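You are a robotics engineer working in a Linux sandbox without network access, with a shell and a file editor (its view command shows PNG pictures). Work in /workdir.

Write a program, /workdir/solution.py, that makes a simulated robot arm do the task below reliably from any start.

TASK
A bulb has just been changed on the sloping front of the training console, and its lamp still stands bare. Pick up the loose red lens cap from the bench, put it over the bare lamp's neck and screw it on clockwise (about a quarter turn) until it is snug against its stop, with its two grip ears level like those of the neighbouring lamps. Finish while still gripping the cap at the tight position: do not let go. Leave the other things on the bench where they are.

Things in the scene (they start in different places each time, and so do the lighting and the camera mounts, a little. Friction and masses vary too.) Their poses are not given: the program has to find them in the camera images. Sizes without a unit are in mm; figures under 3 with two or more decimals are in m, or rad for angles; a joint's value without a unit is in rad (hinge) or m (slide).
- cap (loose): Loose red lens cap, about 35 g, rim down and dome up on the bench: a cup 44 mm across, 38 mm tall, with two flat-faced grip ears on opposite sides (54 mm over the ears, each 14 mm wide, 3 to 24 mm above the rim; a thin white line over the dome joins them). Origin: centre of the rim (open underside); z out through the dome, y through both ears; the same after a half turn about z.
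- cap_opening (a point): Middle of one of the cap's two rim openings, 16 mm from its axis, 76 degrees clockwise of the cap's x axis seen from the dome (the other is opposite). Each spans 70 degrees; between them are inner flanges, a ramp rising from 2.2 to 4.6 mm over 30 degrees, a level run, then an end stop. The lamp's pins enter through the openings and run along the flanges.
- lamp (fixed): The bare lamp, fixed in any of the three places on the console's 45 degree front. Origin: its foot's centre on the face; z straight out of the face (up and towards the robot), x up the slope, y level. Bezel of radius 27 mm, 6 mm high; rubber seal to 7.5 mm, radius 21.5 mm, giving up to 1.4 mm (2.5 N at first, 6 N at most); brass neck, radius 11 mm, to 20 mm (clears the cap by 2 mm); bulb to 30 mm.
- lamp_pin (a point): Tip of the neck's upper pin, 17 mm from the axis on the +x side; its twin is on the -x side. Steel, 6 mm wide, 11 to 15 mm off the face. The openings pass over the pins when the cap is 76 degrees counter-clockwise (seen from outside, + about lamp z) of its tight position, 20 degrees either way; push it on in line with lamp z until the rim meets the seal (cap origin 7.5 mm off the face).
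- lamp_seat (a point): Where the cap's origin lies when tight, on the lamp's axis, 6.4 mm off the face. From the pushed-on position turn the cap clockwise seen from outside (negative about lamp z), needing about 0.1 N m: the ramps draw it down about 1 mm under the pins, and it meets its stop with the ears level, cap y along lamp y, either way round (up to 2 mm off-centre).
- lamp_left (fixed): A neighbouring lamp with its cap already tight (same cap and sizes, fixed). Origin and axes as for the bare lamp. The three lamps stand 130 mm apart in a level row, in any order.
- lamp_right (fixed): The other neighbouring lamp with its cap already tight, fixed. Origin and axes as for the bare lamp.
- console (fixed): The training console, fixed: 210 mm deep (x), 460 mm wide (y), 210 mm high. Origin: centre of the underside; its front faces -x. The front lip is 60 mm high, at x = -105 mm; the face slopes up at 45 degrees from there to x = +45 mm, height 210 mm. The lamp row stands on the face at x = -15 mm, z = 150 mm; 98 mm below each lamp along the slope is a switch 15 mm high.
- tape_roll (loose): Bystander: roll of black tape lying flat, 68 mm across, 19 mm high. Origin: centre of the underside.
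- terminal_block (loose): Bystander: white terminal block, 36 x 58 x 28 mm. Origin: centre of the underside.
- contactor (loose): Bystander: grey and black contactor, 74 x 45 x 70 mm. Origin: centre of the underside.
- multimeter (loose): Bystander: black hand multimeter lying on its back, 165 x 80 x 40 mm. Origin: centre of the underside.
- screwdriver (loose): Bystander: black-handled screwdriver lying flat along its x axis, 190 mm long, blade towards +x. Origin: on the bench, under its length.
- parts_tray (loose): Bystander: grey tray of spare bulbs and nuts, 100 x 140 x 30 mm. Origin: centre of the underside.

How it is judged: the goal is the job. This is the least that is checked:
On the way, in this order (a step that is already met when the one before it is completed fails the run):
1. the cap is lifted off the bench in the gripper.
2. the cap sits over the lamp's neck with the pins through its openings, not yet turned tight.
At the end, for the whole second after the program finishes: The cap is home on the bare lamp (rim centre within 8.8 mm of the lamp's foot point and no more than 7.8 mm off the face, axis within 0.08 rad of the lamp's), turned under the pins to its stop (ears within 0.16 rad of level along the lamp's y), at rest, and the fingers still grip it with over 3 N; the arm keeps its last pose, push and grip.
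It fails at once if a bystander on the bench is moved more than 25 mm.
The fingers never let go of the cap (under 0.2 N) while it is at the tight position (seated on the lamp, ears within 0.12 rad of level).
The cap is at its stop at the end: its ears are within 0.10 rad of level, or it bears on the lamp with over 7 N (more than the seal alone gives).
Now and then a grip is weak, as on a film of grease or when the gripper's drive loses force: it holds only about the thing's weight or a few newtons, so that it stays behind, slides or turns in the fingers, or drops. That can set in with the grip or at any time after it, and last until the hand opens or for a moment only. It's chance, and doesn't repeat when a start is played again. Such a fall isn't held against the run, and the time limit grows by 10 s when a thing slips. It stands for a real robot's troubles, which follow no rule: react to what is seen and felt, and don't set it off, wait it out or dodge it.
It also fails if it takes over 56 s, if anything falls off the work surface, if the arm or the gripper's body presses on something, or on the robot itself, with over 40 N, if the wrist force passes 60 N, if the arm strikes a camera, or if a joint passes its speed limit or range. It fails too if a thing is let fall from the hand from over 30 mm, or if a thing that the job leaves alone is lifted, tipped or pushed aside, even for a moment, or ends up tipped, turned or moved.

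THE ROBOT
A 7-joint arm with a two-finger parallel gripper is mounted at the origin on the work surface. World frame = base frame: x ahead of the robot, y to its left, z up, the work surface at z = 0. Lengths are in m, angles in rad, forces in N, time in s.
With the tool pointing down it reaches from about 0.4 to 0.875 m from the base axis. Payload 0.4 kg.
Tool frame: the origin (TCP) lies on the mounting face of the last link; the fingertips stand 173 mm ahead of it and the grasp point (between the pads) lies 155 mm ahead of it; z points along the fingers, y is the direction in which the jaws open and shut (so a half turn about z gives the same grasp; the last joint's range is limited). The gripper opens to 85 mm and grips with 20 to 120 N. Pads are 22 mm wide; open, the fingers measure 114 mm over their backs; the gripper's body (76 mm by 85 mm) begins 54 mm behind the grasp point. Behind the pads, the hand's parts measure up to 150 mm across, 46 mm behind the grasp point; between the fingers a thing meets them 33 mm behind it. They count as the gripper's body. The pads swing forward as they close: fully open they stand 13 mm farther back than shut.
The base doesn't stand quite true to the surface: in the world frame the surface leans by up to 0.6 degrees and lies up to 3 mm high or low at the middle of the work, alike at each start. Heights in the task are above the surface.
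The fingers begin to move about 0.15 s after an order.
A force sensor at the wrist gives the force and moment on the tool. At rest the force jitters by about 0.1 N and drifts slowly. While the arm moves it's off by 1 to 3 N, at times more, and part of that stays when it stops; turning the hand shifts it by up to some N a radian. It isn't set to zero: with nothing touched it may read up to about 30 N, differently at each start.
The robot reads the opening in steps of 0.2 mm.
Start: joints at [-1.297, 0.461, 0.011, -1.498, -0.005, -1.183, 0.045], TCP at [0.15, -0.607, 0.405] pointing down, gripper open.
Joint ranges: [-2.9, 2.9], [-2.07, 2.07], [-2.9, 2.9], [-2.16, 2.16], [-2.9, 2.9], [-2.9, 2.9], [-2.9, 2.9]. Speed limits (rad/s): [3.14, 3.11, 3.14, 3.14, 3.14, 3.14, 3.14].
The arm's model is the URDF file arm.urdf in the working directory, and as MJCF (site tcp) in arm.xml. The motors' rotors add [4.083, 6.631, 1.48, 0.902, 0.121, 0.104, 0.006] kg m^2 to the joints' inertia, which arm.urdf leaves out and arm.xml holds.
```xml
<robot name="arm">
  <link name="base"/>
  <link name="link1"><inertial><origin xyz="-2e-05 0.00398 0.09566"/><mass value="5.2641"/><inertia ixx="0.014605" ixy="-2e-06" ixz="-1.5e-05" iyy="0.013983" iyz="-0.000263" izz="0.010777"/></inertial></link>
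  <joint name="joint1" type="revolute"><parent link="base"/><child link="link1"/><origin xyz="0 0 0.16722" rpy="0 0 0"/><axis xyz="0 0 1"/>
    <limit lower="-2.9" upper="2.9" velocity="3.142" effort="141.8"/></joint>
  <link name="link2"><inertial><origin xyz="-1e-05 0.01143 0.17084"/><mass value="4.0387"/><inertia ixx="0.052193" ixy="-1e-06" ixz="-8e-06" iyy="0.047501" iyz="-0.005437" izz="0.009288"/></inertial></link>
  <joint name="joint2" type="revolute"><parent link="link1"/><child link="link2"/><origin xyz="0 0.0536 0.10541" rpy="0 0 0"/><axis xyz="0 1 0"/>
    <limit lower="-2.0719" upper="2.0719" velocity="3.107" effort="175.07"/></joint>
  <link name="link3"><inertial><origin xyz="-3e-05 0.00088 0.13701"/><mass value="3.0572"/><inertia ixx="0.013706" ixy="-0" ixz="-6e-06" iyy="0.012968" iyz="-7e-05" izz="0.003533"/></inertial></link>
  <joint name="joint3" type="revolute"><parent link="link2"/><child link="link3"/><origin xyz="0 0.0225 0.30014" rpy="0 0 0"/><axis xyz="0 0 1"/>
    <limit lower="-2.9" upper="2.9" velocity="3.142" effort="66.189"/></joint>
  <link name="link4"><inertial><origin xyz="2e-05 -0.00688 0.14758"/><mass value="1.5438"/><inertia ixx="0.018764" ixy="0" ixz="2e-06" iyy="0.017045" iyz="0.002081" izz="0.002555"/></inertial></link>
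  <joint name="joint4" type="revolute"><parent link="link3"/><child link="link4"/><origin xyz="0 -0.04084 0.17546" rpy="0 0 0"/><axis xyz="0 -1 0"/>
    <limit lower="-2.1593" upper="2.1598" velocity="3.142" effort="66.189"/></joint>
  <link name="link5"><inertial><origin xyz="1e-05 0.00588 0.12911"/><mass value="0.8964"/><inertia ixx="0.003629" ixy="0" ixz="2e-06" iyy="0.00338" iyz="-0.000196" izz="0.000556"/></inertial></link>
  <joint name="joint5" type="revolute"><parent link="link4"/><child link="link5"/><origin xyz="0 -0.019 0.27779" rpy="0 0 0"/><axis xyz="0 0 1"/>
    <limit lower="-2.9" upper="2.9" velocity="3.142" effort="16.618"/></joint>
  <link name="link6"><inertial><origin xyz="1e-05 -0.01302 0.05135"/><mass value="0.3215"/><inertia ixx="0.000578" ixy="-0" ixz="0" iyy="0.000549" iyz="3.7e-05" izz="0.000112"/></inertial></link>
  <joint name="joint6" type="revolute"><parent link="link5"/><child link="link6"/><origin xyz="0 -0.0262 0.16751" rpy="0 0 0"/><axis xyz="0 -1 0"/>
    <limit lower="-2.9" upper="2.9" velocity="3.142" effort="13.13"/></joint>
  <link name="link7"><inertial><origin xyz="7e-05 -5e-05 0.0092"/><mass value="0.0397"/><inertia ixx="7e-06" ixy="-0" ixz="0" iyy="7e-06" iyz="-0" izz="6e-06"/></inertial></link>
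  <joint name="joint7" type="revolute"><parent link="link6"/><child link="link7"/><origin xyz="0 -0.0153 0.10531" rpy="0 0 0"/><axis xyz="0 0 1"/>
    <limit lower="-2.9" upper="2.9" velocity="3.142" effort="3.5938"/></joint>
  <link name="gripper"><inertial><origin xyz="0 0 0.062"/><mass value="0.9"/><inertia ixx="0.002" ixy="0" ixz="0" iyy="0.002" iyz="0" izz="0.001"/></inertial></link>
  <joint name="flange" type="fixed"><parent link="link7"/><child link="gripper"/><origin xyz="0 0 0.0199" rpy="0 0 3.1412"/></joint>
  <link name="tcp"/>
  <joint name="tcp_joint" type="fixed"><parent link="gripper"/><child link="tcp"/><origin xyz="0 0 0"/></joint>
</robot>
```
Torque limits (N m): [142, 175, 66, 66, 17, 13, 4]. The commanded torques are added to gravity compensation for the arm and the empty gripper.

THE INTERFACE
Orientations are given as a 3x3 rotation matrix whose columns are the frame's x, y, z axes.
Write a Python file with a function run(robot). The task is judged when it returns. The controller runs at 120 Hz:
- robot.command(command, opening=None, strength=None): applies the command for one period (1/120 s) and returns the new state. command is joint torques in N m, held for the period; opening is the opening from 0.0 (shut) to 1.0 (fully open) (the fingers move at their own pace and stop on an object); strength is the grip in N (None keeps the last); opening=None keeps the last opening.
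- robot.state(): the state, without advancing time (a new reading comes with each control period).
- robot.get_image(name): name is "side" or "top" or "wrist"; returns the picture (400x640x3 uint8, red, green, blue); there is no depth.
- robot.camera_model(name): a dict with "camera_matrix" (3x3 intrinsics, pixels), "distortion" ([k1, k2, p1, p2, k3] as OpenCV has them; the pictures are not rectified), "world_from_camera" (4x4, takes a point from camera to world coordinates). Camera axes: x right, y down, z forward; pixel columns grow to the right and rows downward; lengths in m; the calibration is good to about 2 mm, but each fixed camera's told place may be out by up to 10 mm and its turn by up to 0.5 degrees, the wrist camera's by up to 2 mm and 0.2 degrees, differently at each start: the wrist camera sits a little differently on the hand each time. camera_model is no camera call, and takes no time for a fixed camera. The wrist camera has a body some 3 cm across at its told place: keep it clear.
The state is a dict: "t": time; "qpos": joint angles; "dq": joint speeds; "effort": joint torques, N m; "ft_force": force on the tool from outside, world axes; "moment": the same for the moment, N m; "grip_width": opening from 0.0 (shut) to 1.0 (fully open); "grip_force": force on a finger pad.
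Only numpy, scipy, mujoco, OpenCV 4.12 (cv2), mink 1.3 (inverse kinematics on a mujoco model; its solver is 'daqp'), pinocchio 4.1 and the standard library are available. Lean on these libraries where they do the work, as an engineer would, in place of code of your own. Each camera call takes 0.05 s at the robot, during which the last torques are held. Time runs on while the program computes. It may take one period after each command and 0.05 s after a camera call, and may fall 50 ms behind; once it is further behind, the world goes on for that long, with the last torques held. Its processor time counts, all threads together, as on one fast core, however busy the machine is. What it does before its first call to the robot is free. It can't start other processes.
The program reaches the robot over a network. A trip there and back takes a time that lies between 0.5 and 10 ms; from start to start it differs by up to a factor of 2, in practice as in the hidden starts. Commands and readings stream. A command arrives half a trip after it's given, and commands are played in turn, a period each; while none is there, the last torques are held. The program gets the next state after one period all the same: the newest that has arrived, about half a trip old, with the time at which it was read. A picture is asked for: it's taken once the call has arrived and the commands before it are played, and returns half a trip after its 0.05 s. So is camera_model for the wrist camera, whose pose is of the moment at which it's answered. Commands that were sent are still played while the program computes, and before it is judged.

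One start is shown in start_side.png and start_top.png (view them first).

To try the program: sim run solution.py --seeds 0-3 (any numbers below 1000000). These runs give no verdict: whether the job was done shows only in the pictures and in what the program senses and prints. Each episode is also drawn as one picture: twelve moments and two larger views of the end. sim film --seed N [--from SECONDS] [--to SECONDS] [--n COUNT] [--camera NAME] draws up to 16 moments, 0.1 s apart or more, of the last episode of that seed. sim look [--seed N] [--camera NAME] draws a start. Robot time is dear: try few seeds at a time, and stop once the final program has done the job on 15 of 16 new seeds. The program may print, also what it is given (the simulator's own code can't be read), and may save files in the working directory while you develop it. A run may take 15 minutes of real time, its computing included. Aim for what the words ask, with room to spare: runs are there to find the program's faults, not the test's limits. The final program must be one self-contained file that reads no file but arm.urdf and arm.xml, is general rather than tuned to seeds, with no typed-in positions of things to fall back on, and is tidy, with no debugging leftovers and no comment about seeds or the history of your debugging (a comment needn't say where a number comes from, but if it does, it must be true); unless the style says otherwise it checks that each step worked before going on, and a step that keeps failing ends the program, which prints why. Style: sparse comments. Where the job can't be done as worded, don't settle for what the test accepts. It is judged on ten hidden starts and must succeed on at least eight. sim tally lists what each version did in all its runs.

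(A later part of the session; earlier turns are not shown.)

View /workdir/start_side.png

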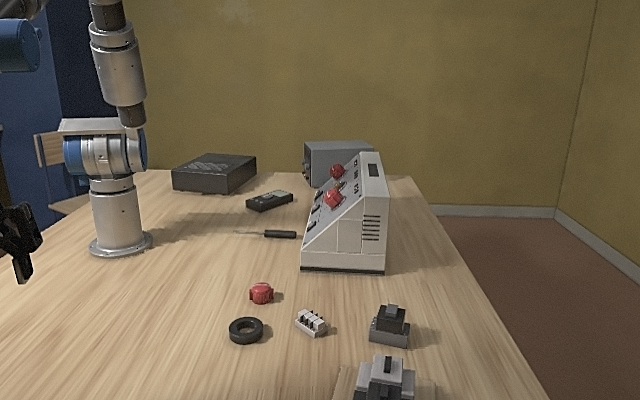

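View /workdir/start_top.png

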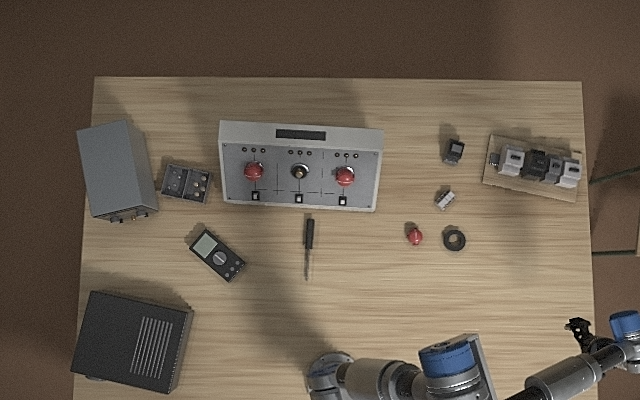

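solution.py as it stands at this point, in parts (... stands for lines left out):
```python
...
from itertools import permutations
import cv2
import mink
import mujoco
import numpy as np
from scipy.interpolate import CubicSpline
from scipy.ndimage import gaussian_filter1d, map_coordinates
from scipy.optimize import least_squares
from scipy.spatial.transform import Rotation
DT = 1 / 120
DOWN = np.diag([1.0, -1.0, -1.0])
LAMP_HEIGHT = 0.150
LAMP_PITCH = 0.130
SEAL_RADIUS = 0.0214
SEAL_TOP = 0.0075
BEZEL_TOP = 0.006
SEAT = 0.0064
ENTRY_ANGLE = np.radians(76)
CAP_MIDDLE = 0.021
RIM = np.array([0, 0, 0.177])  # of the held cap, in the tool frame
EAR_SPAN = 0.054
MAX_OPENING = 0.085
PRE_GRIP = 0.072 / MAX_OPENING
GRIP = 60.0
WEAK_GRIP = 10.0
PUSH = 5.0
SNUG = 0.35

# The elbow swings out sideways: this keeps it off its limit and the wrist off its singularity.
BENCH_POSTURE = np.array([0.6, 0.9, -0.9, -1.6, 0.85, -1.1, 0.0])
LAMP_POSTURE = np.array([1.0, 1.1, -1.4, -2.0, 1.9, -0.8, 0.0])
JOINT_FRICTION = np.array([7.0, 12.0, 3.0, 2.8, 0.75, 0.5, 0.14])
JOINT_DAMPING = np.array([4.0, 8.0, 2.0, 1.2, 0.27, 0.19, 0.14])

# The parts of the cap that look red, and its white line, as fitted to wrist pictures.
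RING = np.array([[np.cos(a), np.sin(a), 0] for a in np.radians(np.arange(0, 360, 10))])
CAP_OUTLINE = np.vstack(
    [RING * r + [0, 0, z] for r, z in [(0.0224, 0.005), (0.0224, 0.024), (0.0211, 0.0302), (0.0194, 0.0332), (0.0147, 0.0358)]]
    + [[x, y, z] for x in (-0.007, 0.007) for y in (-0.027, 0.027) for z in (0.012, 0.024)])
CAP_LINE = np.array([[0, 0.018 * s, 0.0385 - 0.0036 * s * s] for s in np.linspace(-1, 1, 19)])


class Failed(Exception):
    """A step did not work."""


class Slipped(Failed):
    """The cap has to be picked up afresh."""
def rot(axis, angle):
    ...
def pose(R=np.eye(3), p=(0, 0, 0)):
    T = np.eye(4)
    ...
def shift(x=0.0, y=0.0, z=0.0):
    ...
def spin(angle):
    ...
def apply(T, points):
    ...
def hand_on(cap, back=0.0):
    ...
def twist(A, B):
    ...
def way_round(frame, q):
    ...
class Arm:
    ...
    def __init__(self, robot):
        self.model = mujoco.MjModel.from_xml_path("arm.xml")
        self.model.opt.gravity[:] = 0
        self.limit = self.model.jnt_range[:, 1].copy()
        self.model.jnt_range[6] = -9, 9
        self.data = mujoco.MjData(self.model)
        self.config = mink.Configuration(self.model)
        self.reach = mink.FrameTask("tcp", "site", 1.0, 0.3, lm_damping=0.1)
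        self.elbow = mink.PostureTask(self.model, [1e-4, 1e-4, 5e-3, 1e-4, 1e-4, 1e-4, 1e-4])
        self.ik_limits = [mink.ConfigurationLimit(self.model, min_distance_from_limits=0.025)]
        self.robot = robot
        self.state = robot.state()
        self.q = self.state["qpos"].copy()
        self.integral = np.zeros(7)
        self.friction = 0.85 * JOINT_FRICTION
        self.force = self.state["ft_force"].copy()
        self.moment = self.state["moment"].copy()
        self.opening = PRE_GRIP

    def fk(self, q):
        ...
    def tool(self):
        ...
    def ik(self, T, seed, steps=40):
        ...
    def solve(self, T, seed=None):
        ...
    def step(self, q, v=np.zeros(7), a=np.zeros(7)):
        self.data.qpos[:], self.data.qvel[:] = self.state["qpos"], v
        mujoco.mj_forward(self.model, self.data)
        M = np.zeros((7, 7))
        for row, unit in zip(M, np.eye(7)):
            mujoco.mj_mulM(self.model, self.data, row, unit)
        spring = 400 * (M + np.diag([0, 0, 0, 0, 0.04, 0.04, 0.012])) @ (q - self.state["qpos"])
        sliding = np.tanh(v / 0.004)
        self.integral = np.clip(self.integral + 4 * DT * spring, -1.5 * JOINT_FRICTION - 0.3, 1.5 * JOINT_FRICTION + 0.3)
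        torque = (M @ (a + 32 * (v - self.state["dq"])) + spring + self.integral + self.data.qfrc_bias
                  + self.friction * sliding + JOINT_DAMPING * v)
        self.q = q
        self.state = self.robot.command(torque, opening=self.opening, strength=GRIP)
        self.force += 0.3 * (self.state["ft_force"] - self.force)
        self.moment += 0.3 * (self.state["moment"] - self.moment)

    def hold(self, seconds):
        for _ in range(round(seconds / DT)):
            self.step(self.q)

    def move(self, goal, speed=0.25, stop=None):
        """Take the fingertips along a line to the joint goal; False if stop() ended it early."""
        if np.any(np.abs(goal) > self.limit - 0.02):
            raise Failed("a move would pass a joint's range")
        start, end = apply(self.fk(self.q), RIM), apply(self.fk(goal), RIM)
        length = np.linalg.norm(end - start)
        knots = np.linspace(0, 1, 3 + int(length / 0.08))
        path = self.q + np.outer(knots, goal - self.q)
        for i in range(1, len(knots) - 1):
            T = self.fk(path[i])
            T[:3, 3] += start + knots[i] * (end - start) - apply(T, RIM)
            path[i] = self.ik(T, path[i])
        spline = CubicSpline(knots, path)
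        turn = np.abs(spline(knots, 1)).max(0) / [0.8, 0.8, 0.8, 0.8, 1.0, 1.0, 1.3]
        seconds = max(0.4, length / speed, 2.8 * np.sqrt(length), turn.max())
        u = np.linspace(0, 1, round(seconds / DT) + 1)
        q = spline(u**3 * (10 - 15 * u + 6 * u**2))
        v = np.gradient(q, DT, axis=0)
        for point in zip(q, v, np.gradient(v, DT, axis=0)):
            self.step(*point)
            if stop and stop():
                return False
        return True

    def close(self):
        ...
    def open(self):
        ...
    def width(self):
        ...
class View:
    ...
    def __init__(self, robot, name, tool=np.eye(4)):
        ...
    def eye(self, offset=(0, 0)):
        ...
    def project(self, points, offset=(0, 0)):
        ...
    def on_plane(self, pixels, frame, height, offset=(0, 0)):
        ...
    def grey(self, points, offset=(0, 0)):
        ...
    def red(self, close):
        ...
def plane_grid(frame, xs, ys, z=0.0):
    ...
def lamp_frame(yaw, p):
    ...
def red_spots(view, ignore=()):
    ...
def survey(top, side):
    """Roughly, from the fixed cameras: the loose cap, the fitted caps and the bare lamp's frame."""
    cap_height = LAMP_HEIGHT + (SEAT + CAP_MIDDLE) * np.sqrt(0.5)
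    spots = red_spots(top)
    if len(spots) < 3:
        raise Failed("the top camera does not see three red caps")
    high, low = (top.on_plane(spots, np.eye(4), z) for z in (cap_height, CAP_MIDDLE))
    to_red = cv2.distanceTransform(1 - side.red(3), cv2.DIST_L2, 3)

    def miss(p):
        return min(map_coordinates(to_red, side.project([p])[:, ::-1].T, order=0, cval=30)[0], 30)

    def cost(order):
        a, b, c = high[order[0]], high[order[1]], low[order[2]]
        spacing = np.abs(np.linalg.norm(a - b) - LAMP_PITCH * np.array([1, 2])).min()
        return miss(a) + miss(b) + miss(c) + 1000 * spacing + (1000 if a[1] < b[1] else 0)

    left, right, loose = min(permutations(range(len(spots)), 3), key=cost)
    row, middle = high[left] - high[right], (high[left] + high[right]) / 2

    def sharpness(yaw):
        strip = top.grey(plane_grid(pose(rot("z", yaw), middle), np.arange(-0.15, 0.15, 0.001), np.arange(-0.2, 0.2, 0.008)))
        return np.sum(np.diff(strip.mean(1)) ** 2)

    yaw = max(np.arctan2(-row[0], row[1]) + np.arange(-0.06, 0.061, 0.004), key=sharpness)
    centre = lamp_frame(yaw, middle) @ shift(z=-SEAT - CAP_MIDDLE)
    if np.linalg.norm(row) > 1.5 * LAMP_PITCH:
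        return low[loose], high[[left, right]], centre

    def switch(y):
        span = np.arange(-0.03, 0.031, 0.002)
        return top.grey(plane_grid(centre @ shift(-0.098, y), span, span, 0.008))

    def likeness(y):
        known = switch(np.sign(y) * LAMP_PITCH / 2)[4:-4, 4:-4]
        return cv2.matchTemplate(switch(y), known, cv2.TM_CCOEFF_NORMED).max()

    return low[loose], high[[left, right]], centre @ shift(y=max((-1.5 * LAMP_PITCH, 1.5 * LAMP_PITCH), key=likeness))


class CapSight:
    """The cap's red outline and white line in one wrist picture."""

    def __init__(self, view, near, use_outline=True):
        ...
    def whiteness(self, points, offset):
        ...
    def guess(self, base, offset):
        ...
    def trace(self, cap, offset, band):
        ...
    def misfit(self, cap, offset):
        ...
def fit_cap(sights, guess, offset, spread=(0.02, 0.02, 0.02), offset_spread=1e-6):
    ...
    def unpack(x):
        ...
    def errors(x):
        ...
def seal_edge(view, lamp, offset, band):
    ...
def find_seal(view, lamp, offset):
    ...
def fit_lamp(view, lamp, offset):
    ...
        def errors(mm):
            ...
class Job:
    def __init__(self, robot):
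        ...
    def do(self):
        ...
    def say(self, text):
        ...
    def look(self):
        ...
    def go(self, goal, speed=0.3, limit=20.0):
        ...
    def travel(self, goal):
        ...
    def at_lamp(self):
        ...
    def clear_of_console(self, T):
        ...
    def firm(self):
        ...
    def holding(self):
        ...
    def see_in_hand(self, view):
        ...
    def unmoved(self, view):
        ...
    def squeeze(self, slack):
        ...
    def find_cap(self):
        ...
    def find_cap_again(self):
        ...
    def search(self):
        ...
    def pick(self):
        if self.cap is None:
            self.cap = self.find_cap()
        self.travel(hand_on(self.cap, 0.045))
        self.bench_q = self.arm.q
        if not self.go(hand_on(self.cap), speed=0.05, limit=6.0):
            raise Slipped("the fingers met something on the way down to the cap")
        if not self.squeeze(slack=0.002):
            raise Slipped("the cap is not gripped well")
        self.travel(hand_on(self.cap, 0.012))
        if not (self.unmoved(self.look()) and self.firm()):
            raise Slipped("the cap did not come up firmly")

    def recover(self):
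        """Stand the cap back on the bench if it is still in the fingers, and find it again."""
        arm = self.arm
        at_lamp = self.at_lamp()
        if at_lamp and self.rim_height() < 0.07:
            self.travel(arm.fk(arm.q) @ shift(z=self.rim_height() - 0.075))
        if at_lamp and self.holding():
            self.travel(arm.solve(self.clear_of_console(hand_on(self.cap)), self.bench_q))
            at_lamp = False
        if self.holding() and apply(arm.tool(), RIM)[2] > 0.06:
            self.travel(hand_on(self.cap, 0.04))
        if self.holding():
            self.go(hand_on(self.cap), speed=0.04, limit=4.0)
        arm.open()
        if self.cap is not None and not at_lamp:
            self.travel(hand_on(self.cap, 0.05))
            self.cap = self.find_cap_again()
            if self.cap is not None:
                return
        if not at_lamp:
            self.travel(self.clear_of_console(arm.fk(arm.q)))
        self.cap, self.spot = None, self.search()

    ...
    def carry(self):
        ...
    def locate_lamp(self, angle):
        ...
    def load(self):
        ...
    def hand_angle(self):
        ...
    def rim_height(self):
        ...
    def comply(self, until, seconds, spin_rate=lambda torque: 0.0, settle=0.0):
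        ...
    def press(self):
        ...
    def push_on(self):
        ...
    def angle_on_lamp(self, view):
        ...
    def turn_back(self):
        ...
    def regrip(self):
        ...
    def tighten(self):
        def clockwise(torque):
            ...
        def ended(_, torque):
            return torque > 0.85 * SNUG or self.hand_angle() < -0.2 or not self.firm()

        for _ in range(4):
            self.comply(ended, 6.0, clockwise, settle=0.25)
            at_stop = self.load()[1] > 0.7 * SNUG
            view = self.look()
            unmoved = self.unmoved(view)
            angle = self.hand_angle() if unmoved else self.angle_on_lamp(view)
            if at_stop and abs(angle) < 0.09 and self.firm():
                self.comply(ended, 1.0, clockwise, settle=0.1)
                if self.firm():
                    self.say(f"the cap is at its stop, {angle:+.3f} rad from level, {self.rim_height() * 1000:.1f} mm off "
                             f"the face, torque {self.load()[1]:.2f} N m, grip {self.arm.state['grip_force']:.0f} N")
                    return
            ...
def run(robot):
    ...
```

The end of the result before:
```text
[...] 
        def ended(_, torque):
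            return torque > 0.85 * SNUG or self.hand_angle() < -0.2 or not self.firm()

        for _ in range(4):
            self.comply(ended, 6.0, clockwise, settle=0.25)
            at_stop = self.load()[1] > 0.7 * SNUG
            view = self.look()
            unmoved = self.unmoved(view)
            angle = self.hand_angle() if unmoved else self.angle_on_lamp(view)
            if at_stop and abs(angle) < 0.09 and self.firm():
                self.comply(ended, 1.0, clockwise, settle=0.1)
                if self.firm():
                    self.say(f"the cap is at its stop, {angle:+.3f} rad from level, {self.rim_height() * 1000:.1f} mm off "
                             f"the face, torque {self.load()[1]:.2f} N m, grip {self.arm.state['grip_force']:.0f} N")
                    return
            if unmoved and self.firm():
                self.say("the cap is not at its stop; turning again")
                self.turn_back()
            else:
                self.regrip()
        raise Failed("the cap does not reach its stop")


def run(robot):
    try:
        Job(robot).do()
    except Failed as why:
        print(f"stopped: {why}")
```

```bash
cd /workdir; python - <<'E'
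s=open('solution.py').read()
def R(a,b):
    global s
    assert s.count(a)==1,(s.count(a),a); s=s.replace(a,b)
R("self.travel(hand_on(self.cap, 0.04))","self.travel(hand_on(self.cap, 0.025))")
R("        self.friction = 0.85 * JOINT_FRICTION\n","")
R("""        sliding = np.tanh(v / 0.004)
        self.integral = np.clip(self.integral + 4 * DT * spring, -1.5 * JOINT_FRICTION - 0.3, 1.5 * JOINT_FRICTION + 0.3)
        torque = (M @ (a + 32 * (v - self.state["dq"])) + spring + self.integral + self.data.qfrc_bias
                  + self.friction * sliding + JOINT_DAMPING * v)
""","""        friction = 0.85 * JOINT_FRICTION * np.tanh(v / 0.004) + JOINT_DAMPING * v
        bound = 1.5 * JOINT_FRICTION + 0.3
        self.integral = np.clip(self.integral + 4 * DT * spring, -bound, bound)
        torque = M @ (a + 32 * (v - self.state["dq"])) + spring + self.integral + friction + self.data.qfrc_bias
""")
R("def move(self, goal, speed=0.25, stop=None):","def move(self, goal, speed, stop):")
R("if stop and stop():","if stop():")
R("""# The parts of the cap that look red, and its white line, as fitted to wrist pictures.
RING = np.array([[np.cos(a), np.sin(a), 0] for a in np.radians(np.arange(0, 360, 10))])
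CAP_OUTLINE = np.vstack(
    [RING * r + [0, 0, z] for r, z in [(0.0224, 0.005), (0.0224, 0.024), (0.0211, 0.0302), (0.0194, 0.0332), (0.0147, 0.0358)]]
""","""RING = np.array([[np.cos(a), np.sin(a), 0] for a in np.radians(np.arange(0, 360, 10))])

# The parts of the cap that look red, and its white line, in the cap's frame.
CAP_PROFILE = [(0.0224, 0.005), (0.0224, 0.024), (0.0211, 0.0302), (0.0194, 0.0332), (0.0147, 0.0358)]
CAP_OUTLINE = np.vstack(
    [RING * r + [0, 0, z] for r, z in CAP_PROFILE]
""")
R("""        strip = top.grey(plane_grid(pose(rot("z", yaw), middle), np.arange(-0.15, 0.15, 0.001), np.arange(-0.2, 0.2, 0.008)))
        return np.sum(np.diff(strip.mean(1)) ** 2)
""","""        \"\"\"Greatest when the grid's rows run along the console's long edges.\"\"\"
        grid = plane_grid(pose(rot("z", yaw), middle), np.arange(-0.15, 0.15, 0.001), np.arange(-0.2, 0.2, 0.008))
        return np.sum(np.diff(top.grey(grid).mean(1)) ** 2)
""")
R("""    return low[loose], high[[left, right]], centre @ shift(y=max((-1.5 * LAMP_PITCH, 1.5 * LAMP_PITCH), key=likeness))
""","""    # The bare lamp is at the end of the row that has a switch below it.
    end = max((-1.5 * LAMP_PITCH, 1.5 * LAMP_PITCH), key=likeness)
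    return low[loose], high[[left, right]], centre @ shift(y=end)
""")
R("""                    self.say(f"the cap is at its stop, {angle:+.3f} rad from level, {self.rim_height() * 1000:.1f} mm off "
                             f"the face, torque {self.load()[1]:.2f} N m, grip {self.arm.state['grip_force']:.0f} N")
""","""                    self.say(f"the cap is at its stop: {angle:+.3f} rad from level, "
                             f"{self.rim_height() * 1000:.1f} mm off the face, torque {self.load()[1]:.2f} N m, "
                             f"grip {self.arm.state['grip_force']:.0f} N")
""")
open('solution.py','w').write(s)
E
awk 'length>120' solution.py; sim run solution.py --seeds 200-207
```

```text
seed 200: ran (10.73 s, 0.07 s of it while the program computed)
  peaks (forces smoothed over 0.04 s; joint_speed as a share of its limit): {'wrist_N': 19.31, 'joint_speed': 0.78}
  printed:
    stopped: the hand ran into something
seed 201: ran (20.7 s, 0.07 s of it while the program computed)
  peaks (forces smoothed over 0.04 s; joint_speed as a share of its limit): {'wrist_N': 13.66, 'joint_speed': 0.78}
  printed:
    19.4 s: the cap is at its stop: -0.023 rad from level, 6.1 mm off the face, torque 0.48 N m, grip 64 N
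seed 202: ran (21.84 s, 0.07 s of it while the program computed)
  peaks (forces smoothed over 0.04 s; joint_speed as a share of its limit): {'wrist_N': 15.97, 'joint_speed': 0.77}
  printed:
    20.5 s: the cap is at its stop: -0.026 rad from level, 5.9 mm off the face, torque 0.47 N m, grip 63 N
seed 203: ran (23.12 s, 0.07 s of it while the program computed)
  peaks (forces smoothed over 0.04 s; joint_speed as a share of its limit): {'wrist_N': 17.14, 'joint_speed': 0.77}
  printed:
    21.8 s: the cap is at its stop: -0.026 rad from level, 5.7 mm off the face, torque 0.47 N m, grip 63 N
seed 204: ran (21.27 s, 0.07 s of it while the program computed)
  peaks (forces smoothed over 0.04 s; joint_speed as a share of its limit): {'wrist_N': 13.68, 'joint_speed': 0.77}
  printed:
    20.0 s: the cap is at its stop: -0.022 rad from level, 5.8 mm off the face, torque 0.48 N m, grip 65 N
seed 205: ran (20.2 s, 0.06 s of it while the program computed)
  peaks (forces smoothed over 0.04 s; joint_speed as a share of its limit): {'wrist_N': 13.48, 'joint_speed': 0.77}
  printed:
    18.9 s: the cap is at its stop: -0.024 rad from level, 6.3 mm off the face, torque 0.48 N m, grip 63 N
seed 206: ran (21.62 s, 0.11 s of it while the program computed)
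  peaks (forces smoothed over 0.04 s; joint_speed as a share of its limit): {'wrist_N': 14.87, 'joint_speed': 0.77}
  printed:
    20.3 s: the cap is at its stop: -0.024 rad from level, 6.1 mm off the face, torque 0.47 N m, grip 63 N
seed 207: ran (20.01 s, 0.07 s of it while the program computed)
  peaks (forces smoothed over 0.04 s; joint_speed as a share of its limit): {'wrist_N': 16.19, 'joint_speed': 0.78}
  printed:
    18.7 s: the cap is at its stop: -0.027 rad from level, 5.7 mm off the face, torque 0.46 N m, grip 63 N
seed 200 drawn, picture: /workdir/pics/film_25_200.png
seed 201 drawn, picture: /workdir/pics/film_25_201.png
seed 202 drawn, picture: /workdir/pics/film_25_202.png
seed 203 drawn, picture: /workdir/pics/film_25_203.png
seed 204 drawn, picture: /workdir/pics/film_25_204.png
seed 205 drawn, picture: /workdir/pics/film_25_205.png
seed 206 drawn, picture: /workdir/pics/film_25_206.png
seed 207 drawn, picture: /workdir/pics/film_25_207.png
8 run
```

```bash
cd /workdir; (cat solution.py rec.py hooks.py) > t.py; sim run t.py --seeds 200; python -c "
import pickle,numpy as np
np.set_printoptions(precision=2,suppress=True)
S,L=pickle.load(open('d/r_15.pkl','rb'));print(L[(L[:,0]>8.2)&(L[:,0]<10)][::8][:,[0,29,30,31,35,36,37]])"
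```

View /workdir/pics/film_25_200.png

```text
seed 200: ran (10.64 s)
  peaks (forces smoothed over 0.04 s; joint_speed as a share of its limit): {'wrist_N': 19.62, 'joint_speed': 0.77}
  printed:
    stopped: the hand ran into something
    saved 15
seed 200 drawn, picture: /workdir/pics/film_26_200.png
1 run
[[ 8.21  3.19 11.61 10.84  0.85  0.    0.85]
 [ 8.28  3.24 11.94 10.98  0.85  0.    0.85]
 [ 8.34  3.59 11.86 11.08  0.85  0.    0.85]
 [ 8.41  3.45 12.09 11.03  0.85  0.    0.  ]
 [ 8.47  3.69 11.99 10.89  0.85  0.    0.  ]
 [ 8.54  3.66 12.08 11.17  0.78  0.    0.  ]
 [ 8.61  3.49 12.13 10.73  0.67  0.    0.  ]
 [ 8.68  4.6  11.24 29.47  0.62 64.23  0.  ]
 [ 8.74  4.65 11.62 30.32  0.62 64.22  0.  ]
 [ 8.81  4.75 11.6  30.47  0.62 64.23  0.  ]
 [ 8.88  4.71 11.65 30.59  0.62 64.23  0.  ]
 [ 8.94  4.61 11.64 30.67  0.62 64.23  0.  ]
 [ 9.01  4.71 11.66 30.66  0.62 64.23  0.  ]
 [ 9.07  4.71 11.57 30.53  0.62 64.23  0.  ]
 [ 9.14  4.64 11.66 30.47  0.62 64.23  0.  ]
 [ 9.27  4.79  9.68 15.44  0.62 62.54  0.  ]
 [ 9.33  3.8  11.91  9.71  0.62 62.71  0.  ]]
```

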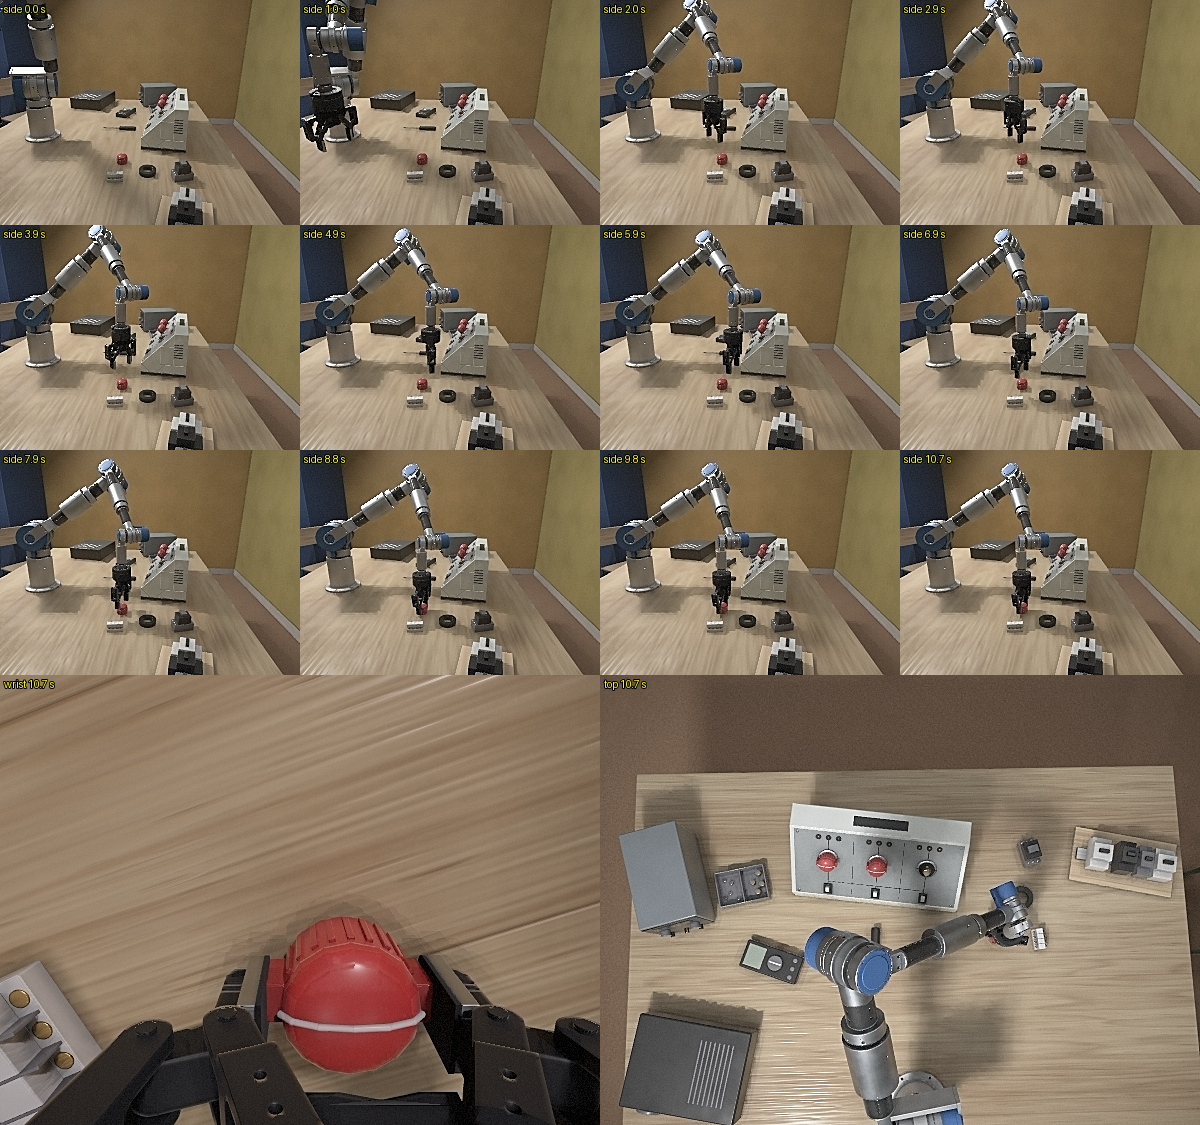

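```bash
cd /workdir; python - <<'E'
s=open('solution.py').read()
a="        self.travel(hand_on(self.cap, 0.012))\n"
assert s.count(a)==1
s=s.replace(a,"        # The closing pads press the cap on the bench; losing that force is no collision.\n        self.go(hand_on(self.cap, 0.012), limit=45.0)\n")
open('solution.py','w').write(s)
E
sim run solution.py --seeds 200,300-307 | grep -v drawn
```

```text
seed 200: ran (21.93 s, 0.06 s of it while the program computed)
  peaks (forces smoothed over 0.04 s; joint_speed as a share of its limit): {'wrist_N': 19.26, 'joint_speed': 0.77}
  printed:
    20.6 s: the cap is at its stop: -0.028 rad from level, 6.4 mm off the face, torque 0.47 N m, grip 63 N
seed 300: ran (21.13 s, 0.05 s of it while the program computed)
  peaks (forces smoothed over 0.04 s; joint_speed as a share of its limit): {'wrist_N': 13.3, 'joint_speed': 0.77}
  printed:
    19.8 s: the cap is at its stop: -0.024 rad from level, 5.4 mm off the face, torque 0.46 N m, grip 64 N
seed 301: ran (21.52 s, 0.12 s of it while the program computed)
  peaks (forces smoothed over 0.04 s; joint_speed as a share of its limit): {'wrist_N': 13.42, 'joint_speed': 0.78}
  printed:
    20.2 s: the cap is at its stop: -0.028 rad from level, 6.7 mm off the face, torque 0.48 N m, grip 63 N
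seed 302: ran (21.02 s, 0.12 s of it while the program computed)
  peaks (forces smoothed over 0.04 s; joint_speed as a share of its limit): {'wrist_N': 10.71, 'joint_speed': 0.77}
  printed:
    19.7 s: the cap is at its stop: -0.026 rad from level, 6.2 mm off the face, torque 0.48 N m, grip 64 N
seed 303: ran (20.96 s, 0.06 s of it while the program computed)
  peaks (forces smoothed over 0.04 s; joint_speed as a share of its limit): {'wrist_N': 12.29, 'joint_speed': 0.77}
  printed:
    19.6 s: the cap is at its stop: -0.018 rad from level, 5.7 mm off the face, torque 0.46 N m, grip 63 N
seed 304: ran (20.87 s, 0.05 s of it while the program computed)
  peaks (forces smoothed over 0.04 s; joint_speed as a share of its limit): {'wrist_N': 14.14, 'joint_speed': 0.78}
  printed:
    19.6 s: the cap is at its stop: -0.026 rad from level, 6.9 mm off the face, torque 0.49 N m, grip 63 N
seed 305: ran (21.16 s, 0.07 s of it while the program computed)
  peaks (forces smoothed over 0.04 s; joint_speed as a share of its limit): {'wrist_N': 15.48, 'joint_speed': 0.77}
  printed:
    19.9 s: the cap is at its stop: -0.022 rad from level, 6.3 mm off the face, torque 0.49 N m, grip 64 N
seed 306: ran (19.37 s, 0.06 s of it while the program computed)
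  peaks (forces smoothed over 0.04 s; joint_speed as a share of its limit): {'wrist_N': 11.68, 'joint_speed': 0.77}
  printed:
    18.1 s: the cap is at its stop: -0.028 rad from level, 6.5 mm off the face, torque 0.47 N m, grip 63 N
seed 307: ran (20.31 s, 0.05 s of it while the program computed)
  peaks (forces smoothed over 0.04 s; joint_speed as a share of its limit): {'wrist_N': 11.97, 'joint_speed': 0.77}
  printed:
    19.0 s: the cap is at its stop: -0.020 rad from level, 6.0 mm off the face, torque 0.47 N m, grip 63 N
9 run
```

```bash
cd /workdir; sim run solution.py --seeds 308-315 | grep -v drawn; python - <<'E'
import cv2,glob,numpy as np,os
I=[]
for s in range(300,316):
    f=max(glob.glob(f'pics/film_*_{s}.png'),key=os.path.getmtime);im=cv2.imread(f)
    I.append(np.hstack([cv2.resize(im[675:,100:550],(225,225)),cv2.resize(im[780:1030,700:1120],(275,225))]))
cv2.imwrite('m.png',np.vstack([np.hstack(I[i:i+4]) for i in range(0,16,4)]))
E
sim tally solution.py
```

View /workdir/m.png

```text
seed 308: ran (20.67 s, 0.06 s of it while the program computed)
  peaks (forces smoothed over 0.04 s; joint_speed as a share of its limit): {'wrist_N': 12.87, 'joint_speed': 0.77}
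  printed:
    19.4 s: the cap is at its stop: -0.024 rad from level, 6.8 mm off the face, torque 0.49 N m, grip 63 N
seed 309: ran (20.72 s, 0.05 s of it while the program computed)
  peaks (forces smoothed over 0.04 s; joint_speed as a share of its limit): {'wrist_N': 16.02, 'joint_speed': 0.77}
  printed:
    19.4 s: the cap is at its stop: -0.023 rad from level, 5.6 mm off the face, torque 0.46 N m, grip 63 N
seed 310: ran (34.55 s, 0.11 s of it while the program computed)
  peaks (forces smoothed over 0.04 s; joint_speed as a share of its limit): {'wrist_N': 15.79, 'joint_speed': 0.77}
  printed:
    14.1 s: the cap moved or fell on the way; picking it up again
    33.2 s: the cap is at its stop: -0.025 rad from level, 5.7 mm off the face, torque 0.47 N m, grip 63 N
seed 311: ran (21.07 s, 0.05 s of it while the program computed)
  peaks (forces smoothed over 0.04 s; joint_speed as a share of its limit): {'wrist_N': 14.43, 'joint_speed': 0.78}
  printed:
    19.8 s: the cap is at its stop: -0.024 rad from level, 6.4 mm off the face, torque 0.47 N m, grip 65 N
seed 312: ran (22.69 s, 0.05 s of it while the program computed)
  peaks (forces smoothed over 0.04 s; joint_speed as a share of its limit): {'wrist_N': 14.52, 'joint_speed': 0.77}
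  printed:
    21.4 s: the cap is at its stop: -0.023 rad from level, 6.1 mm off the face, torque 0.48 N m, grip 63 N
seed 313: ran (20.21 s, 0.07 s of it while the program computed)
  peaks (forces smoothed over 0.04 s; joint_speed as a share of its limit): {'wrist_N': 13.82, 'joint_speed': 0.77}
  printed:
    18.9 s: the cap is at its stop: -0.023 rad from level, 6.6 mm off the face, torque 0.46 N m, grip 64 N
seed 314: ran (20.28 s, 0.05 s of it while the program computed)
  peaks (forces smoothed over 0.04 s; joint_speed as a share of its limit): {'wrist_N': 11.68, 'joint_speed': 0.77}
  printed:
    19.0 s: the cap is at its stop: -0.023 rad from level, 6.1 mm off the face, torque 0.47 N m, grip 64 N
seed 315: ran (23.68 s, 0.06 s of it while the program computed)
  peaks (forces smoothed over 0.04 s; joint_speed as a share of its limit): {'wrist_N': 12.79, 'joint_speed': 0.77}
  printed:
    6.8 s: the cap is not gripped well; picking it up again
    22.4 s: the cap is at its stop: -0.022 rad from level, 6.3 mm off the face, torque 0.47 N m, grip 63 N
8 run
version 1, probe.py: 1 runs, on seeds 1; peak wrist force 0 N, highest fall 0 mm, largest shift of a thing to be left alone 0 mm
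version 2, p2r.py: 1 runs, on seeds 1; peak wrist force 1 N, highest fall 0 mm, largest shift of a thing to be left alone 0 mm
version 3, p3r.py: 1 runs, on seeds 6; peak wrist force 1 N, highest fall 0 mm, largest shift of a thing to be left alone 0 mm
version 4, t.py: 1 runs, on seeds 1; peak wrist force 12 N, highest fall 0 mm, largest shift of a thing to be left alone 0 mm
version 5, t.py: 6 runs, on seeds 10-15; peak wrist force 18 N, highest fall 0 mm, largest shift of a thing to be left alone 0 mm
version 6, tw.py: 1 runs, on seeds 11; peak wrist force 24 N, highest fall 0 mm, largest shift of a thing to be left alone 0 mm
version 7, td.py: 2 runs, on seeds 12-13; peak wrist force 18 N, highest fall 105 mm, largest shift of a thing to be left alone 81 mm
version 8, t.py: 4 runs, on seeds 102,116,126-127; peak wrist force 16 N, highest fall 0 mm, largest shift of a thing to be left alone 0 mm
version 9, solution.py: 8 runs, on seeds 200-207; peak wrist force 19 N, highest fall 0 mm, largest shift of a thing to be left alone 0 mm
version 10, t.py: 1 runs, on seeds 200; peak wrist force 20 N, highest fall 0 mm, largest shift of a thing to be left alone 0 mm
version 11, solution.py as it stands: 17 runs, on seeds 200,300-315; peak wrist force 19 N, highest fall 0 mm, largest shift of a thing to be left alone 0 mm
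```

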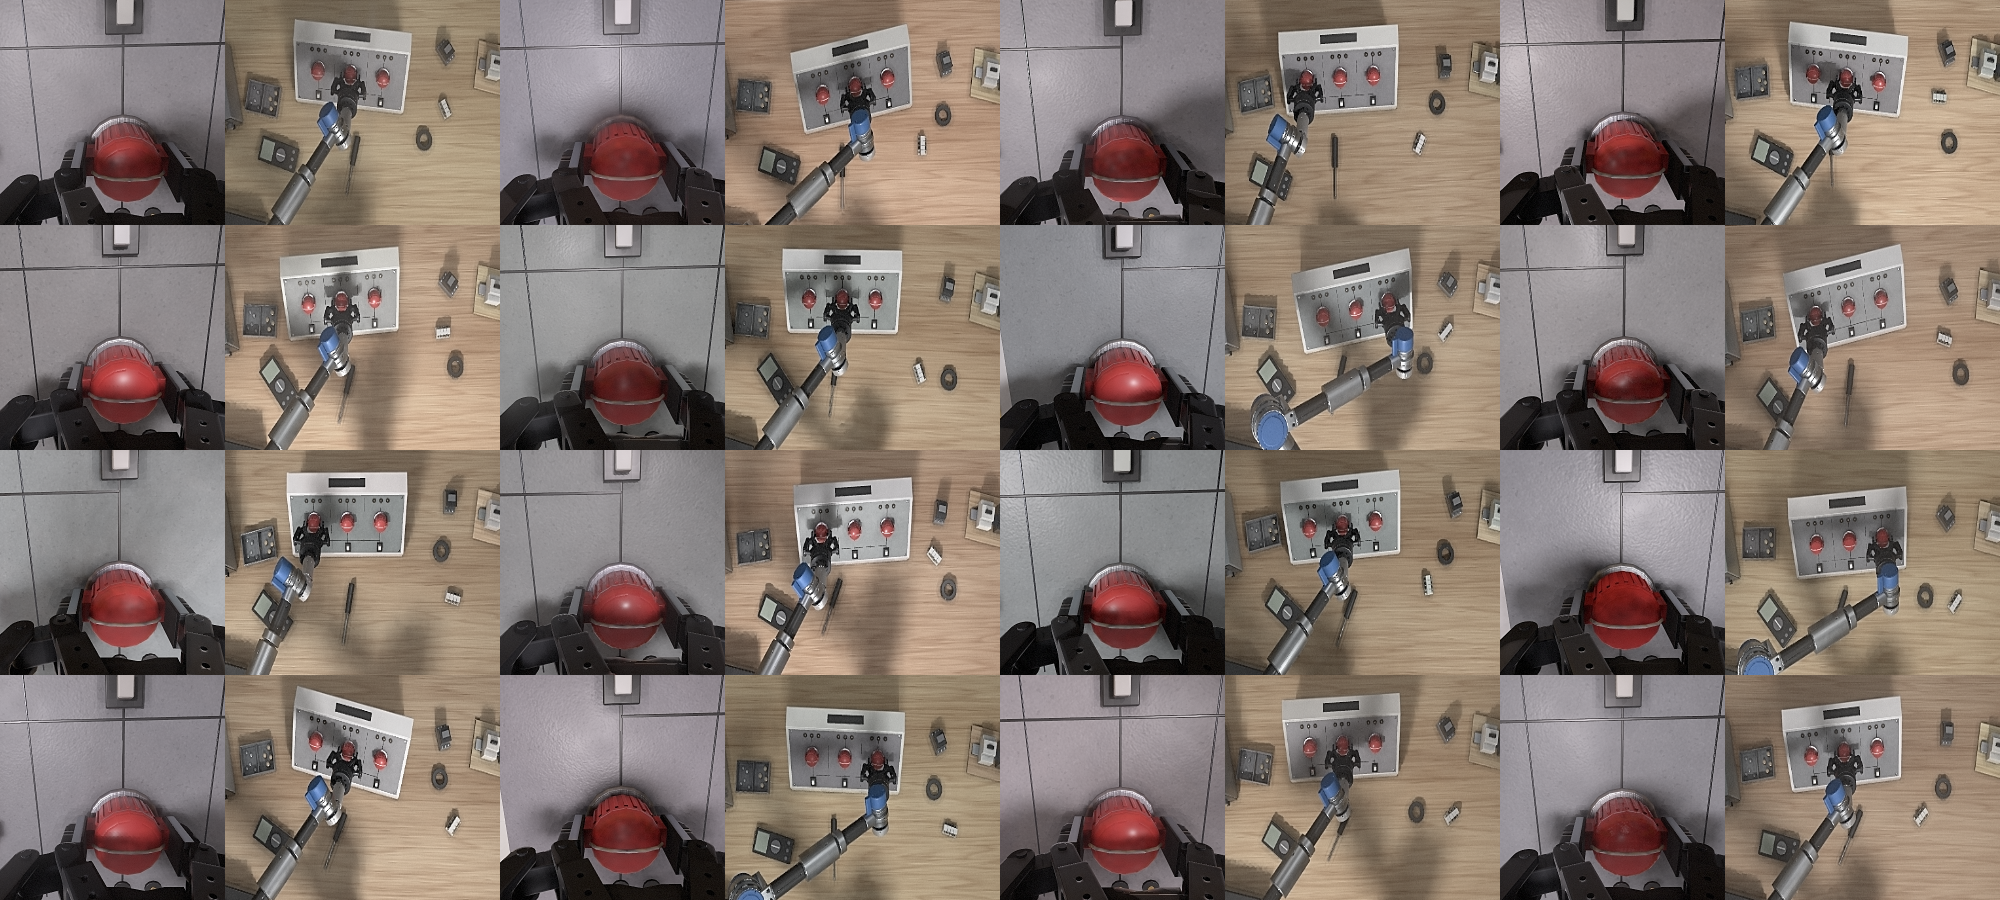

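```bash
cd /workdir; p=$(sim film --seed 310 --from 10 --to 21 --n 12 --camera wrist | awk '{print $2}'); cp $p m.png; grep -n 'DBG\|TRACE\|open(' solution.py
```

View /workdir/m.png

```text
193:    def open(self):
572:        arm.open()
682:            self.arm.open()
```

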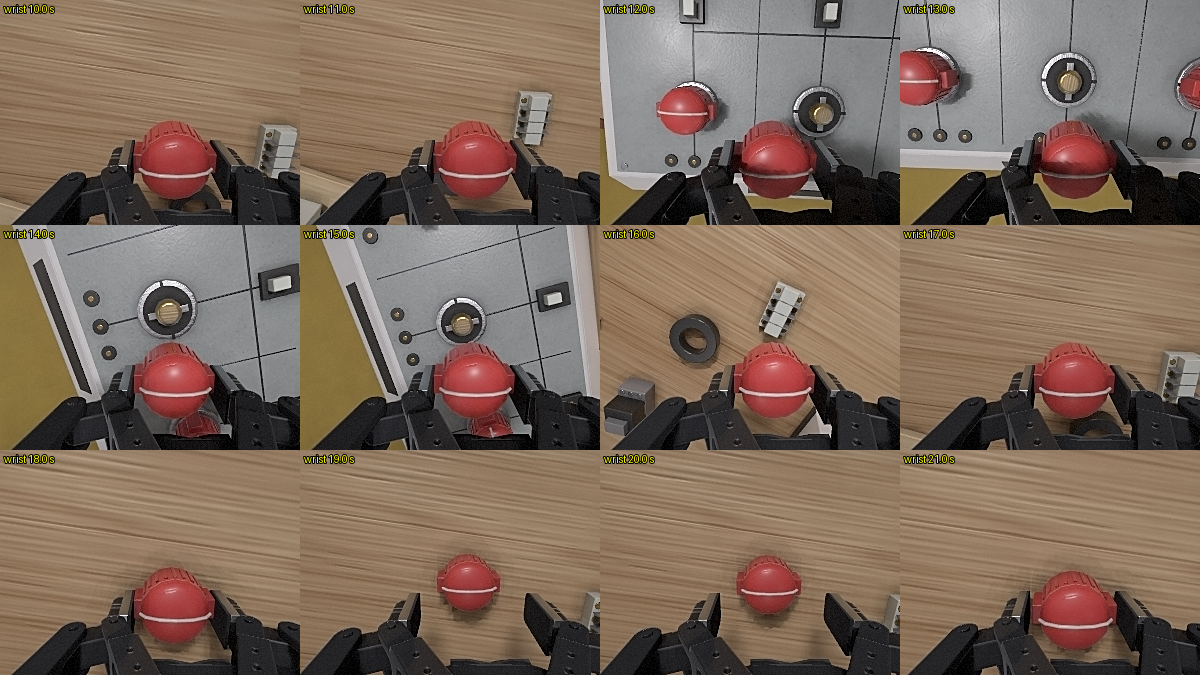

